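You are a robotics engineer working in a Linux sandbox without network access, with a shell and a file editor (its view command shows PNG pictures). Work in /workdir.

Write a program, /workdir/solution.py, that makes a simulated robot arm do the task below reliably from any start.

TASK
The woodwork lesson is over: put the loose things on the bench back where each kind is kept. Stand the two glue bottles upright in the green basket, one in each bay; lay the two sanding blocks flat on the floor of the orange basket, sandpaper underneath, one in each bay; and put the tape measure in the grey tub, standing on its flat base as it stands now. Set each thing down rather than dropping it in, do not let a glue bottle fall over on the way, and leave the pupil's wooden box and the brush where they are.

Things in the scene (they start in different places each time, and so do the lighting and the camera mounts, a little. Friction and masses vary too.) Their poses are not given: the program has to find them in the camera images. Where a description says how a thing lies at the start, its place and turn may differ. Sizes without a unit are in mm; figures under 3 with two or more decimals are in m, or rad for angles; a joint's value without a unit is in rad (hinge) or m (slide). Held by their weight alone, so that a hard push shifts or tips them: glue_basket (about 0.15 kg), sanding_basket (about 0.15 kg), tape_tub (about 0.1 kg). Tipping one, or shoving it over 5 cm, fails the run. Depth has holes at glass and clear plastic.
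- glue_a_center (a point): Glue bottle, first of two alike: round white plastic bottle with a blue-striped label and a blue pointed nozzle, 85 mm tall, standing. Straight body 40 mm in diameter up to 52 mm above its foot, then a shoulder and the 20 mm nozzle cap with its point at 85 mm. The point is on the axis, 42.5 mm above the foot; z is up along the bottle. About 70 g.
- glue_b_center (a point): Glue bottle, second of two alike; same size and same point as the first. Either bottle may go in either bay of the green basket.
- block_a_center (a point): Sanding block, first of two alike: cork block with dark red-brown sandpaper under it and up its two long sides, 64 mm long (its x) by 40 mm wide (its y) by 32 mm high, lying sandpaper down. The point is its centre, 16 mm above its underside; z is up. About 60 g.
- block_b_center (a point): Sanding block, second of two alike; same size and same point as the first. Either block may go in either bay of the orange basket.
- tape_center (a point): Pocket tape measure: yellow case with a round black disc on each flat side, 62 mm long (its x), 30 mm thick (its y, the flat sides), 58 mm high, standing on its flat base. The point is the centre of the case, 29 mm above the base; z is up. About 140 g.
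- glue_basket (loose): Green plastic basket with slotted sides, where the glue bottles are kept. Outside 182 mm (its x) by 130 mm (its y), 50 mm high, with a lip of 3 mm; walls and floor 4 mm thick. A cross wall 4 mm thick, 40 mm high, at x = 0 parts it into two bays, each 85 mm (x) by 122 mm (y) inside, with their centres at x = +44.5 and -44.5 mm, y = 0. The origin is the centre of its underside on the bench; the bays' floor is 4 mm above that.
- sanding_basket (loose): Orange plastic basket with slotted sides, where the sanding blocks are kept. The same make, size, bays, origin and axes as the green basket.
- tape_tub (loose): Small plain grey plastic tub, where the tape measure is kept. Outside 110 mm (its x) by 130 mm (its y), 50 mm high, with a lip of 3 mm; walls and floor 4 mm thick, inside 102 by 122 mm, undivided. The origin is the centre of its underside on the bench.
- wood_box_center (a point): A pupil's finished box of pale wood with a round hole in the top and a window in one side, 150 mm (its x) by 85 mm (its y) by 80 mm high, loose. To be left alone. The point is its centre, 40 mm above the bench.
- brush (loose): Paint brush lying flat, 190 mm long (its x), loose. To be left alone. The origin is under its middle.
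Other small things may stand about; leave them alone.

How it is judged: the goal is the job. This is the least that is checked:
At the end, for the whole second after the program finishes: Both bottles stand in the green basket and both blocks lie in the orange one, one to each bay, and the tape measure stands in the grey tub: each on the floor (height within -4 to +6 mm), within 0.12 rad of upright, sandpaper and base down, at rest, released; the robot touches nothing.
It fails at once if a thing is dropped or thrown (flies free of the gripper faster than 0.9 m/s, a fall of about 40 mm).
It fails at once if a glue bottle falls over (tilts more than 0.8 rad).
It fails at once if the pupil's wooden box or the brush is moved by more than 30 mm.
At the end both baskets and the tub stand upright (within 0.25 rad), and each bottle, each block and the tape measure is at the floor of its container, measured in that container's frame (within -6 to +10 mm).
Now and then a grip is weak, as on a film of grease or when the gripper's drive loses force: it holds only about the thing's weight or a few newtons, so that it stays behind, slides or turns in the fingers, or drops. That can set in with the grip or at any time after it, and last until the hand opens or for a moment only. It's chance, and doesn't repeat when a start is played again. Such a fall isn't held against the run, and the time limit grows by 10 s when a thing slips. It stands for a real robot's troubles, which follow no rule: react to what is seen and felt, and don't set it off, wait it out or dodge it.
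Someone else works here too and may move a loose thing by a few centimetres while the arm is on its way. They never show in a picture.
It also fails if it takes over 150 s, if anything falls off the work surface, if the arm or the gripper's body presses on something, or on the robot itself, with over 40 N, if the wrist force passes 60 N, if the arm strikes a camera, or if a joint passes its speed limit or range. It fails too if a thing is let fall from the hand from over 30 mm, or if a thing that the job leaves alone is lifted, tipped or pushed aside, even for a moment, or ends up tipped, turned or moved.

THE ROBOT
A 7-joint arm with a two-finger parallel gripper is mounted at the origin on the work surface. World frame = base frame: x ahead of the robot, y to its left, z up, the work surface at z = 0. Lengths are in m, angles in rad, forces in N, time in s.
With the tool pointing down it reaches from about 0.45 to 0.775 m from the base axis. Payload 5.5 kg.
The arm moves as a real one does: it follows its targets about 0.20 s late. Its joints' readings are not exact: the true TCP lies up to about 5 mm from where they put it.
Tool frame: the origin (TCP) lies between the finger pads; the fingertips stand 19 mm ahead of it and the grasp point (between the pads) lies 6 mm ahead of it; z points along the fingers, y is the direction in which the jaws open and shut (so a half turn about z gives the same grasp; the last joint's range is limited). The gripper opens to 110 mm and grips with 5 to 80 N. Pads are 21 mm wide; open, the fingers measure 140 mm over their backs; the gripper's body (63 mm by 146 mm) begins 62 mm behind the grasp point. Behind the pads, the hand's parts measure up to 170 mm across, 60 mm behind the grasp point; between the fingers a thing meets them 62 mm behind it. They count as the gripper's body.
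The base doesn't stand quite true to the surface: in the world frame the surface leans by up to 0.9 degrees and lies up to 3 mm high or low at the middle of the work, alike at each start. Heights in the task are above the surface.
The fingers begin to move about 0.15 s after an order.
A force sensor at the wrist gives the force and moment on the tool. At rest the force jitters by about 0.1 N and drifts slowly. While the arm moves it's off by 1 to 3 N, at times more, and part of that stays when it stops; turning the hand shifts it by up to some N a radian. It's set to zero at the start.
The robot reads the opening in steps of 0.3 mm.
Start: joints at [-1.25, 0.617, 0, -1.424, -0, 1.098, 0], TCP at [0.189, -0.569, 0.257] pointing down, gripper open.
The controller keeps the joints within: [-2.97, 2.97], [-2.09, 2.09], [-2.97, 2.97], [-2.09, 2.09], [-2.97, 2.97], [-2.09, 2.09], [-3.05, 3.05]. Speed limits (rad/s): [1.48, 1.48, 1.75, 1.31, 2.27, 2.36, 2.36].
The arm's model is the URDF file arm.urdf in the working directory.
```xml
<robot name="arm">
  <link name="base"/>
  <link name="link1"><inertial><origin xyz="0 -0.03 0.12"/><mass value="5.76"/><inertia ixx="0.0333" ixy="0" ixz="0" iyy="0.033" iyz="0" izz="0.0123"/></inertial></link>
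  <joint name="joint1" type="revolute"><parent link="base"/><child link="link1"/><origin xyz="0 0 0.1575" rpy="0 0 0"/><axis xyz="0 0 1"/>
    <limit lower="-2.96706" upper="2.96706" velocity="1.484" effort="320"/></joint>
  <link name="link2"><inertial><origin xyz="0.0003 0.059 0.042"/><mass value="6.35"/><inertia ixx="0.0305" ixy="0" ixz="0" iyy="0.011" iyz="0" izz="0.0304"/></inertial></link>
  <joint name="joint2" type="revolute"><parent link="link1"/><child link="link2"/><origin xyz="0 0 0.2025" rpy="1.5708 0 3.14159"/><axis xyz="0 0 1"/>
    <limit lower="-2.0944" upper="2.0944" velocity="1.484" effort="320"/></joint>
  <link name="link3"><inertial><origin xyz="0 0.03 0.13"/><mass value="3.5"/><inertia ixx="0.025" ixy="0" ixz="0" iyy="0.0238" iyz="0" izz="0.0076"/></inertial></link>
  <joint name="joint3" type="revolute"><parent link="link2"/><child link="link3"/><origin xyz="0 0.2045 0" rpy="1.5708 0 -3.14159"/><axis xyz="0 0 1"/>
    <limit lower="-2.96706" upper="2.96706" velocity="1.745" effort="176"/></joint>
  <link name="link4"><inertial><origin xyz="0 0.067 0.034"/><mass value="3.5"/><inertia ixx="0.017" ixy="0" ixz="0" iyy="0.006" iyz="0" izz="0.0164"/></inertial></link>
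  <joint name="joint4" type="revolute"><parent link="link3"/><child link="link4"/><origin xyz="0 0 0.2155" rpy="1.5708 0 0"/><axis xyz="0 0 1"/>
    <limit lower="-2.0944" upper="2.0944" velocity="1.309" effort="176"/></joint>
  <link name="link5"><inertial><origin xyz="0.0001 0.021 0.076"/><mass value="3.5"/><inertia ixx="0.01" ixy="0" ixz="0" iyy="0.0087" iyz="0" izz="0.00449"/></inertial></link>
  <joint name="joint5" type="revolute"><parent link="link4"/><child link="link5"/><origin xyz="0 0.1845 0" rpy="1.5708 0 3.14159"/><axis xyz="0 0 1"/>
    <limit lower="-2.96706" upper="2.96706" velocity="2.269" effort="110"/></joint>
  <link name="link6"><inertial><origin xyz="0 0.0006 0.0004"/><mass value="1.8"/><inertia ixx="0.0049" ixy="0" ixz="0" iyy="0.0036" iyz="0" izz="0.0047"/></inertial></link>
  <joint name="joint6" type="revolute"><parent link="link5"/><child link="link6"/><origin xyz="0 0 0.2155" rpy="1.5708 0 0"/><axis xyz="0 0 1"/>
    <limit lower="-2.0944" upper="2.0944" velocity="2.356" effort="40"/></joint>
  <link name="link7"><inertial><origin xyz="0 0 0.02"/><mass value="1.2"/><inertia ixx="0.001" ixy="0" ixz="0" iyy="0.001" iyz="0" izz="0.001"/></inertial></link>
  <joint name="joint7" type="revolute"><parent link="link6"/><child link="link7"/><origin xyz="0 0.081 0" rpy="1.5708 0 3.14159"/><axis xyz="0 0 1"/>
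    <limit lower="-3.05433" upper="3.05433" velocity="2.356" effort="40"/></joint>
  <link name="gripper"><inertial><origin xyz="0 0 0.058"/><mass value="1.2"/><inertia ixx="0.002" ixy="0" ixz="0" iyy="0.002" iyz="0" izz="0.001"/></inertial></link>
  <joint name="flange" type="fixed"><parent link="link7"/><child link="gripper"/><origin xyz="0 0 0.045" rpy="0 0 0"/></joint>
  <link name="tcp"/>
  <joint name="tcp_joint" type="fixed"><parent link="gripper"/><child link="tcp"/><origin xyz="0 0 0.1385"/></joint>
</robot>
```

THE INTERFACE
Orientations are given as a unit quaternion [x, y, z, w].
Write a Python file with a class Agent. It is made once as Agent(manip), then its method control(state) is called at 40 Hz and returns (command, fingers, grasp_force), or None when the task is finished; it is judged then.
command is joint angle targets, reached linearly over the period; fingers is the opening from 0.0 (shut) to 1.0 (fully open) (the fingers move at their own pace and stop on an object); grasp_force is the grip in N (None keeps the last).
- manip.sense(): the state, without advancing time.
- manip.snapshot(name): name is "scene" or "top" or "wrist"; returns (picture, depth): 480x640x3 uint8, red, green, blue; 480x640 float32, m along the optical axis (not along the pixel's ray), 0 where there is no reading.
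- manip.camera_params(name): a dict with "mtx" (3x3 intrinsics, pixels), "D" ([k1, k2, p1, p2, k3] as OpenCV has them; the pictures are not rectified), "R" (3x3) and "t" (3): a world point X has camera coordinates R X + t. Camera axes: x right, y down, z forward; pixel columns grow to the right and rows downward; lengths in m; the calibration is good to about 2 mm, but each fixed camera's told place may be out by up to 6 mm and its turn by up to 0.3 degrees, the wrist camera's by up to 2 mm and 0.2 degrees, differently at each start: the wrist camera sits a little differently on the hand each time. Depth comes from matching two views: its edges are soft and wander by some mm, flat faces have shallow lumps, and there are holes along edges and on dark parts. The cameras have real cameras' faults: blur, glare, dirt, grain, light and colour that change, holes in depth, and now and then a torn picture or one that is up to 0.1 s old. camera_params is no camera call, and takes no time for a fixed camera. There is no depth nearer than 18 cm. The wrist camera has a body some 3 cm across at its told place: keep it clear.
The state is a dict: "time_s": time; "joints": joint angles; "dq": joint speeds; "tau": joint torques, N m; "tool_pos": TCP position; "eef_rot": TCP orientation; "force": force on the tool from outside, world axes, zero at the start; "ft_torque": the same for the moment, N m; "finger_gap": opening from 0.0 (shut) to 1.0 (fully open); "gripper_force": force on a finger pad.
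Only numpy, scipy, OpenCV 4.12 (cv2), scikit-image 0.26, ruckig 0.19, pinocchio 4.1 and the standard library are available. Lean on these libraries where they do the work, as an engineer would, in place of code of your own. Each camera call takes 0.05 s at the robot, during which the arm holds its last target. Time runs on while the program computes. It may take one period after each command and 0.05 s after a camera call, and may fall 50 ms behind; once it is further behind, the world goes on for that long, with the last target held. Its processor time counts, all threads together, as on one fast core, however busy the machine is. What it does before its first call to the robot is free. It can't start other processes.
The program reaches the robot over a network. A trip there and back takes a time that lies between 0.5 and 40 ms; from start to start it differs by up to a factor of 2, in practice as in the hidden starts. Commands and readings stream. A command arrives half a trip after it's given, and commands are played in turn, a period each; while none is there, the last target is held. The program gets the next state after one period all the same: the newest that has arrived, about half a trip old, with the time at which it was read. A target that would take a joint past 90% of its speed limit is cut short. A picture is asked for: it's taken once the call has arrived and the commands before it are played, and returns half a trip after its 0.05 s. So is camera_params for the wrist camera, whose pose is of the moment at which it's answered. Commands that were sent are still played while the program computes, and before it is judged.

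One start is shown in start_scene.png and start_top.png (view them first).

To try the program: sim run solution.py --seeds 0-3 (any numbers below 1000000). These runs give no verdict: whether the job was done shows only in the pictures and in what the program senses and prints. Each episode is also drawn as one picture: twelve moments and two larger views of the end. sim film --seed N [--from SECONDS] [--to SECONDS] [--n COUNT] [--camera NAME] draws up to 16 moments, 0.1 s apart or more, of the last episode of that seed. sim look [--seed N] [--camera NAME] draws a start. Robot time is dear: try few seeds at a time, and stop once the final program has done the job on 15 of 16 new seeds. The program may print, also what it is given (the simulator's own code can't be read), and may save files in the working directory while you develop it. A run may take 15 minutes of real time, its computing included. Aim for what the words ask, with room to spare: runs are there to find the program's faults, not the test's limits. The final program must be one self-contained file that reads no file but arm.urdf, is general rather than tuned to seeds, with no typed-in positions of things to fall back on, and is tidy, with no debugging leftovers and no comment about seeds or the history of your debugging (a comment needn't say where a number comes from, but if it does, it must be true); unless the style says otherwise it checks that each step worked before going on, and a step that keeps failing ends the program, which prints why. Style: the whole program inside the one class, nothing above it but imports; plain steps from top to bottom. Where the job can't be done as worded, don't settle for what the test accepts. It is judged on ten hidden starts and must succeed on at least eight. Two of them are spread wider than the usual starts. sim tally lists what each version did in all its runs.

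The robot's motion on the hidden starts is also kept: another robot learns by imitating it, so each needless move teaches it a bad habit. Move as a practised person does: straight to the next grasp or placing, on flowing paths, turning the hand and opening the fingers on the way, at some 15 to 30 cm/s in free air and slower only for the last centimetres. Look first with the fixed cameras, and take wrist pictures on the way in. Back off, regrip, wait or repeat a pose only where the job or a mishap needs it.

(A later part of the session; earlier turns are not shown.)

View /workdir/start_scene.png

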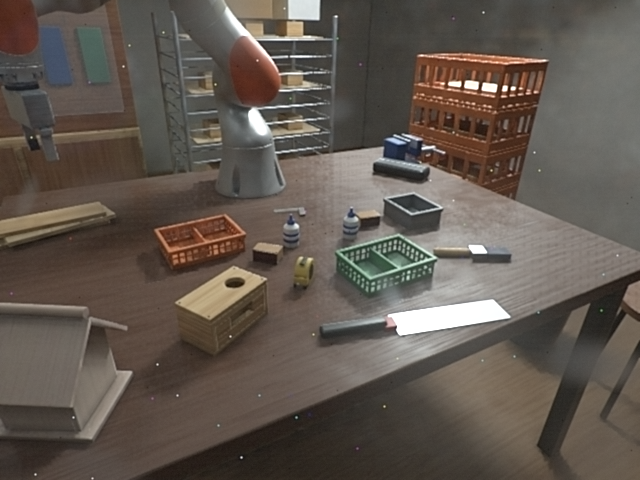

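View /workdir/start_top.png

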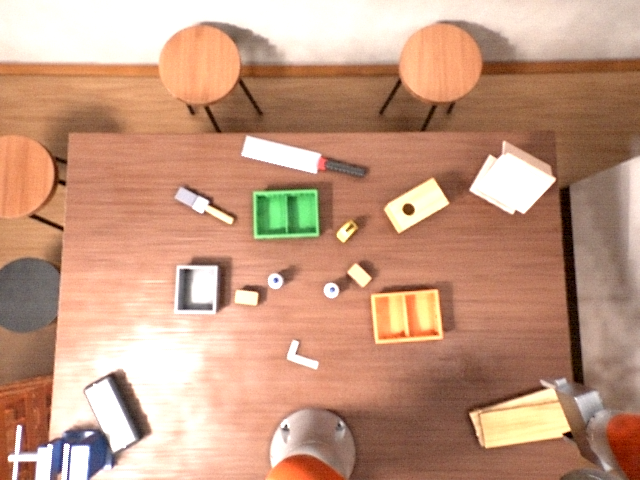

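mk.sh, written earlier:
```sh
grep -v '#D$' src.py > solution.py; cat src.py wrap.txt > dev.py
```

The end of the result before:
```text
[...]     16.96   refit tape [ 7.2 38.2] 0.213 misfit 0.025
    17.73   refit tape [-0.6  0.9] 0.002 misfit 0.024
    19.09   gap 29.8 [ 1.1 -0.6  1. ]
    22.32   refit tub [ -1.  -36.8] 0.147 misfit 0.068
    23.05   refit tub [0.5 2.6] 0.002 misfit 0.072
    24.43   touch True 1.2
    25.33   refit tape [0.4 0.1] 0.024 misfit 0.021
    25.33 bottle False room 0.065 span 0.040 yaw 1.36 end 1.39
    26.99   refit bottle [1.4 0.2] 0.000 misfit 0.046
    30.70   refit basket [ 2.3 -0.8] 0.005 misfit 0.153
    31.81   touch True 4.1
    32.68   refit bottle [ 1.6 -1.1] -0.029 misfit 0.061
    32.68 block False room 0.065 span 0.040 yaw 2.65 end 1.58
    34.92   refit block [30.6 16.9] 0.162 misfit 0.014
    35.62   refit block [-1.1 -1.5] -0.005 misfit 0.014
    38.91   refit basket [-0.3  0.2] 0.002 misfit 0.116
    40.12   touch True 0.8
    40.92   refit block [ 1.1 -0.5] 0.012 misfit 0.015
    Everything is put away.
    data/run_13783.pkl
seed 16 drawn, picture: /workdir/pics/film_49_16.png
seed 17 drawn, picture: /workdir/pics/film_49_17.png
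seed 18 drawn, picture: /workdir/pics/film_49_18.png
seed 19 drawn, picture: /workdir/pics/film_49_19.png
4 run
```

```bash
cd /workdir; sh mk.sh; grep -n "note\|#D\|looked" solution.py; wc -l solution.py; awk 'length>130' solution.py; sed -n 40,100p solution.py; sim run solution.py --seeds 100-107
```

```text
762 solution.py
        self.model = pin.buildModelFromUrdf("arm.urdf")
        self.data = self.model.createData()
        self.tcp = self.model.getFrameId("tcp")
        self.shapes = {(kind, blur): self.draw_shape(kind, blur) for kind in self.SIZE for blur in (self.SHARP, self.SOFT)}
        self.opening, self.grip, self.held = self.STROKE, self.GRIP, None
        self.steps = self.job()

    def control(self, state):
        self.state = state
        try:
            return next(self.steps, None)
        except RuntimeError as reason:
            print("Giving up:", reason)
            return None

    # ------------------------------------------------------------------ the job

    def job(self):
        self.start()
        self.survey()
        while loose := [t for t in self.things if t.kind in self.BAYS and t.bay is None]:
            grasp = min((self.choose(t, self.obstacles(t)) for t in loose), key=lambda g: g.cost)
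            thing = grasp.thing
            thing.tries += 1
            if thing.tries > 8:
                raise RuntimeError(f"repeated tries did not put the {thing.kind} away")
            if self.can_stand_up(thing):
                yield from self.stand_up(thing)
            elif (yield from self.pick(grasp)):
                if thing.fallen:
                    yield from self.lay_out(thing)
                elif (yield from self.place()) and (yield from self.check(thing)):
                    continue
            yield from self.find_again(thing)
        yield from self.run(len(self.plan) + 6)
        print("Everything is put away.")

    def pick(self, grasp):
        """Go to a thing, look at it on the way down and take hold of it."""
        thing = grasp.thing
        yield from self.travel(thing.xy, grasp.yaw, self.TIP, grasp.opening)
        for attempt in range(4):
            view = yield from self.locate(thing, attempt)
            if view:
                grasp = self.choose(thing, self.obstacles(thing, view))
                if grasp.room < 0.004:
                    print(f"There is no room for the fingers at the {thing.kind}.")
                    thing.tries += 2
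                    return False
                self.opening = grasp.opening
                if (yield from self.line_up(thing.xy, grasp.yaw)):
                    return (yield from self.take_hold(grasp))
            elif attempt:
                break
        return False

    def take_hold(self, grasp):
        z = self.level(grasp.thing.xy) + grasp.thing.floor + grasp.hold
        if (yield from self.lower(self.vertical(z, 0.15) + 1, 7)):
            return False
        self.opening, self.grip = 0.0, self.GRIP
seed 100: ran (38.67 s, 0.35 s of it while the program computed)
  peaks (forces smoothed over 0.04 s; joint_speed as a share of its limit): {'wrist_N': 16.57, 'joint_speed': 0.7}
  printed:
    Everything is put away.
seed 101: ran (40.83 s, 0.33 s of it while the program computed)
  peaks (forces smoothed over 0.04 s; joint_speed as a share of its limit): {'wrist_N': 16.81, 'joint_speed': 0.7}
  printed:
    Everything is put away.
seed 102: ran (37.2 s, 0.34 s of it while the program computed)
  peaks (forces smoothed over 0.04 s; joint_speed as a share of its limit): {'wrist_N': 16.89, 'joint_speed': 0.74}; upsets: ['glue_a was moved 26 mm at 2.6 s']
  printed:
    Everything is put away.
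seed 103: ran (36.43 s, 0.34 s of it while the program computed)
  peaks (forces smoothed over 0.04 s; joint_speed as a share of its limit): {'wrist_N': 16.27, 'joint_speed': 0.69}; upsets: ['glue_a was moved 18 mm at 2.3 s']
  printed:
    Everything is put away.
seed 104: ran (38.94 s, 0.33 s of it while the program computed)
  peaks (forces smoothed over 0.04 s; joint_speed as a share of its limit): {'wrist_N': 15.23, 'joint_speed': 0.68}
  printed:
    Everything is put away.
seed 105: ran (42.87 s, 0.33 s of it while the program computed)
  peaks (forces smoothed over 0.04 s; joint_speed as a share of its limit): {'wrist_N': 15.09, 'joint_speed': 0.61}; upsets: ['glue_a was moved 29 mm at 2.3 s']
  printed:
    The block slipped.
    Everything is put away.
seed 106: ran (38.37 s, 0.34 s of it while the program computed)
  peaks (forces smoothed over 0.04 s; joint_speed as a share of its limit): {'wrist_N': 17.33, 'joint_speed': 0.62}
  printed:
    Everything is put away.
seed 107: ran (40.23 s, 0.33 s of it while the program computed)
  peaks (forces smoothed over 0.04 s; joint_speed as a share of its limit): {'wrist_N': 16.43, 'joint_speed': 0.68}
  printed:
    Everything is put away.
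seed 100 drawn, picture: /workdir/pics/film_57_100.png
seed 101 drawn, picture: /workdir/pics/film_57_101.png
seed 102 drawn, picture: /workdir/pics/film_57_102.png
seed 103 drawn, picture: /workdir/pics/film_57_103.png
seed 104 drawn, picture: /workdir/pics/film_57_104.png
seed 105 drawn, picture: /workdir/pics/film_57_105.png
seed 106 drawn, picture: /workdir/pics/film_57_106.png
seed 107 drawn, picture: /workdir/pics/film_57_107.png
8 run
```

```bash
cd /workdir; sim run solution.py --seeds 108-115 | grep -v drawn; python3 - <<'E'
import cv2,glob,numpy as np
ims=[cv2.imread(sorted(glob.glob(f'pics/film_*_{s}.png'))[-1]) for s in range(100,116)]
t=[np.hstack([cv2.resize(i[450:675,900:1200],(480,360)),i[720:1080,660:1140]]) for i in ims]
for p in (0,1): cv2.imwrite(f'pics/end{p}.png',np.vstack([np.hstack(t[p*8+2*r:p*8+2*r+2]) for r in range(4)]))
E
sim tally
```

View /workdir/pics/end0.png

View /workdir/pics/end1.png

```text
seed 108: ran (37.68 s, 0.36 s of it while the program computed)
  peaks (forces smoothed over 0.04 s; joint_speed as a share of its limit): {'wrist_N': 17.56, 'joint_speed': 0.67}; upsets: ['glue_a was moved 27 mm at 3.2 s']
  printed:
    Everything is put away.
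seed 109: ran (37.24 s, 0.35 s of it while the program computed)
  peaks (forces smoothed over 0.04 s; joint_speed as a share of its limit): {'wrist_N': 17.53, 'joint_speed': 0.65}
  printed:
    Everything is put away.
seed 110: ran (37.59 s, 0.33 s of it while the program computed)
  peaks (forces smoothed over 0.04 s; joint_speed as a share of its limit): {'wrist_N': 14.79, 'joint_speed': 0.73}
  printed:
    Everything is put away.
seed 111: ran (40.48 s, 0.32 s of it while the program computed)
  peaks (forces smoothed over 0.04 s; joint_speed as a share of its limit): {'wrist_N': 15.31, 'joint_speed': 0.66}
  printed:
    Everything is put away.
seed 112: ran (42.78 s, 0.33 s of it while the program computed)
  peaks (forces smoothed over 0.04 s; joint_speed as a share of its limit): {'wrist_N': 15.8, 'joint_speed': 0.6}
  printed:
    Everything is put away.
seed 113: ran (38.68 s, 0.33 s of it while the program computed)
  peaks (forces smoothed over 0.04 s; joint_speed as a share of its limit): {'wrist_N': 15.17, 'joint_speed': 0.65}
  printed:
    Everything is put away.
seed 114: ran (37.53 s, 0.32 s of it while the program computed)
  peaks (forces smoothed over 0.04 s; joint_speed as a share of its limit): {'wrist_N': 15.73, 'joint_speed': 0.6}
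  printed:
    Everything is put away.
seed 115: ran (39.48 s, 0.35 s of it while the program computed)
  peaks (forces smoothed over 0.04 s; joint_speed as a share of its limit): {'wrist_N': 17.11, 'joint_speed': 0.7}
  printed:
    Everything is put away.
8 run
version 1, cap.py: 24 runs, on seeds 0-23; peak wrist force 0 N, highest fall 0 mm, largest shift of a thing to be left alone 0 mm
version 2, dev.py: 2 runs, on seeds 0-1; peak wrist force 77 N, highest fall 5 mm, largest shift of a thing to be left alone 0 mm
version 3, dev.py: 1 runs, on seeds 0; peak wrist force 24 N, highest fall 0 mm, largest shift of a thing to be left alone 0 mm
version 4, dev.py: 4 runs, on seeds 0-3; peak wrist force 32 N, highest fall 0 mm, largest shift of a thing to be left alone 0 mm
version 5, dev.py: 8 runs, on seeds 4-11; peak wrist force 17 N, highest fall 19 mm, largest shift of a thing to be left alone 0 mm
version 6, dropt.py: 2 runs, on seeds 12-13; peak wrist force 100 N, highest fall 96 mm, largest shift of a thing to be left alone 0 mm
version 7, dropt.py: 2 runs, on seeds 12-13; peak wrist force 17 N, highest fall 84 mm, largest shift of a thing to be left alone 0 mm
version 8, flipt.py: 2 runs, on seeds 14-15; peak wrist force 26 N, highest fall 9 mm, largest shift of a thing to be left alone 0 mm
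version 9, nudt.py: 4 runs, on seeds 16-19; peak wrist force 16 N, highest fall 0 mm, largest shift of a thing to be left alone 0 mm
version 10, solution.py as it stands: 16 runs, on seeds 100-115; peak wrist force 18 N, highest fall 0 mm, largest shift of a thing to be left alone 0 mm
```

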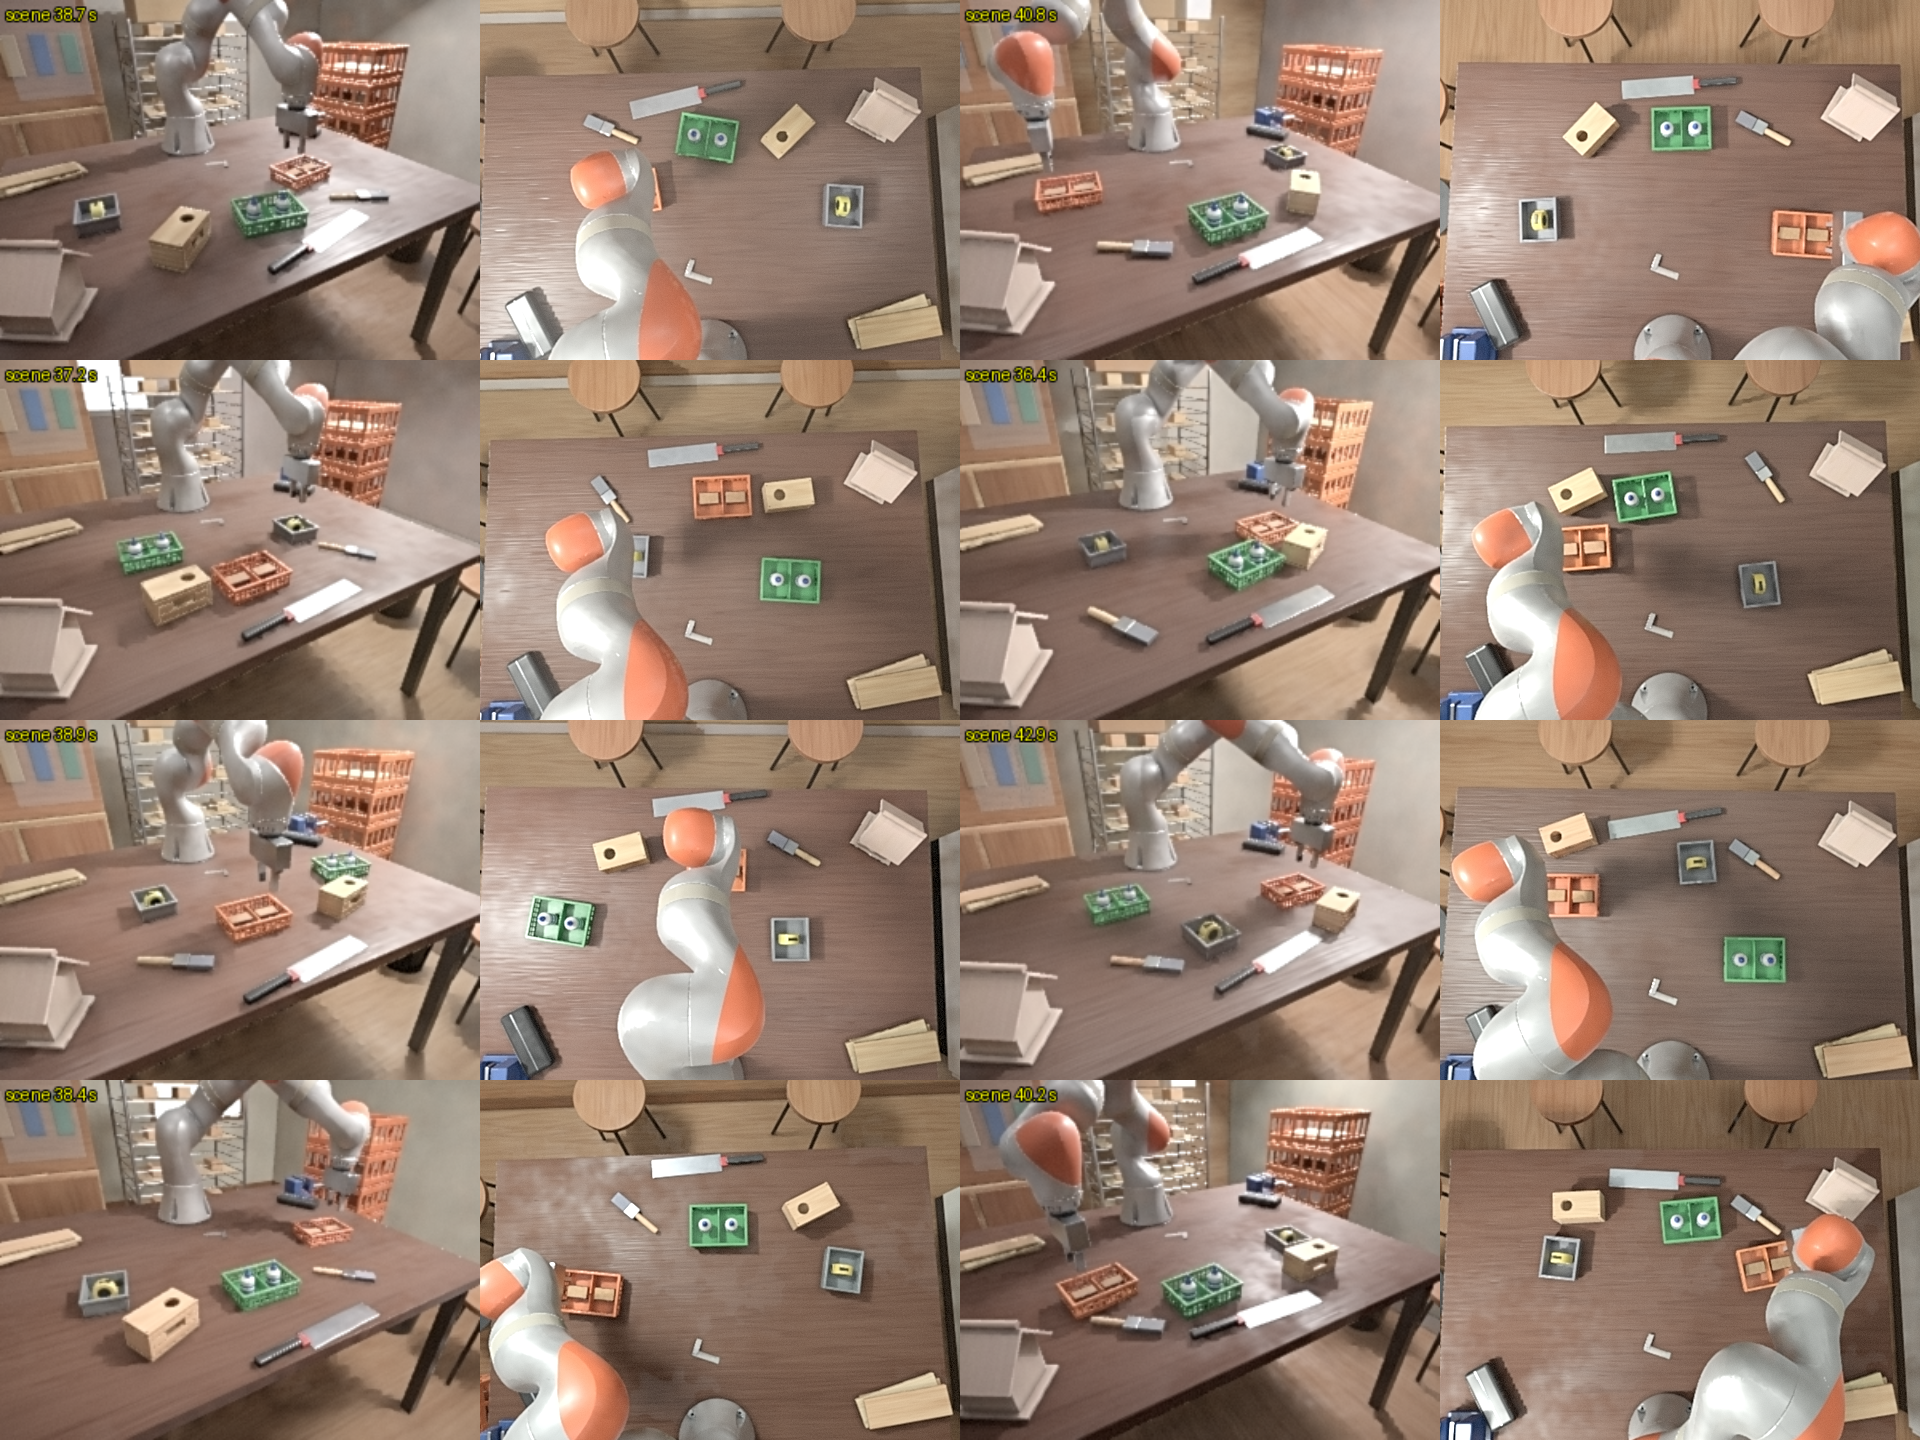

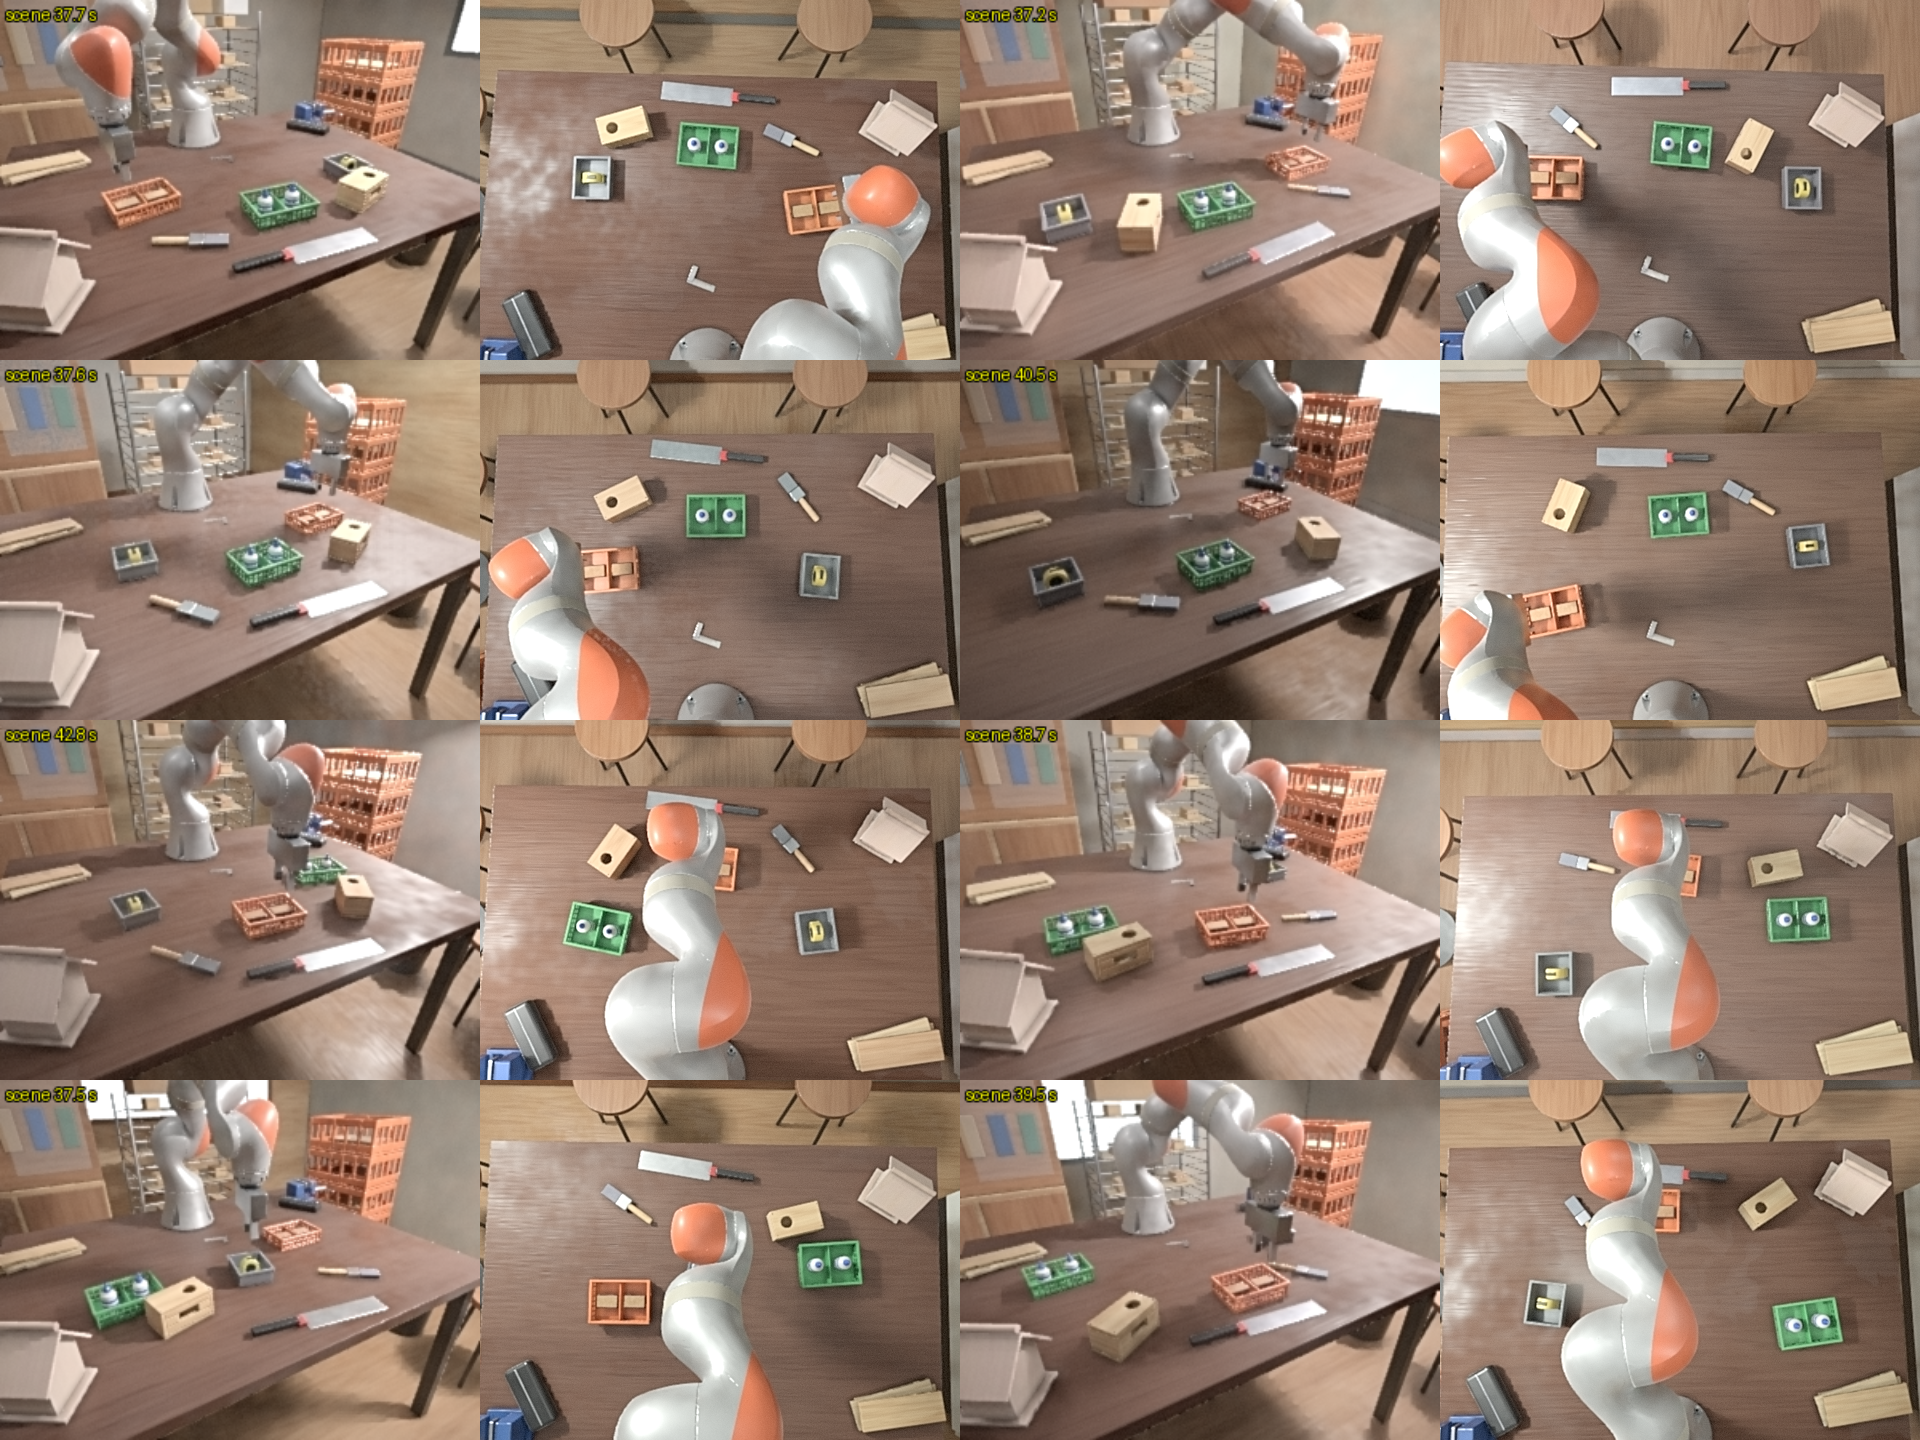

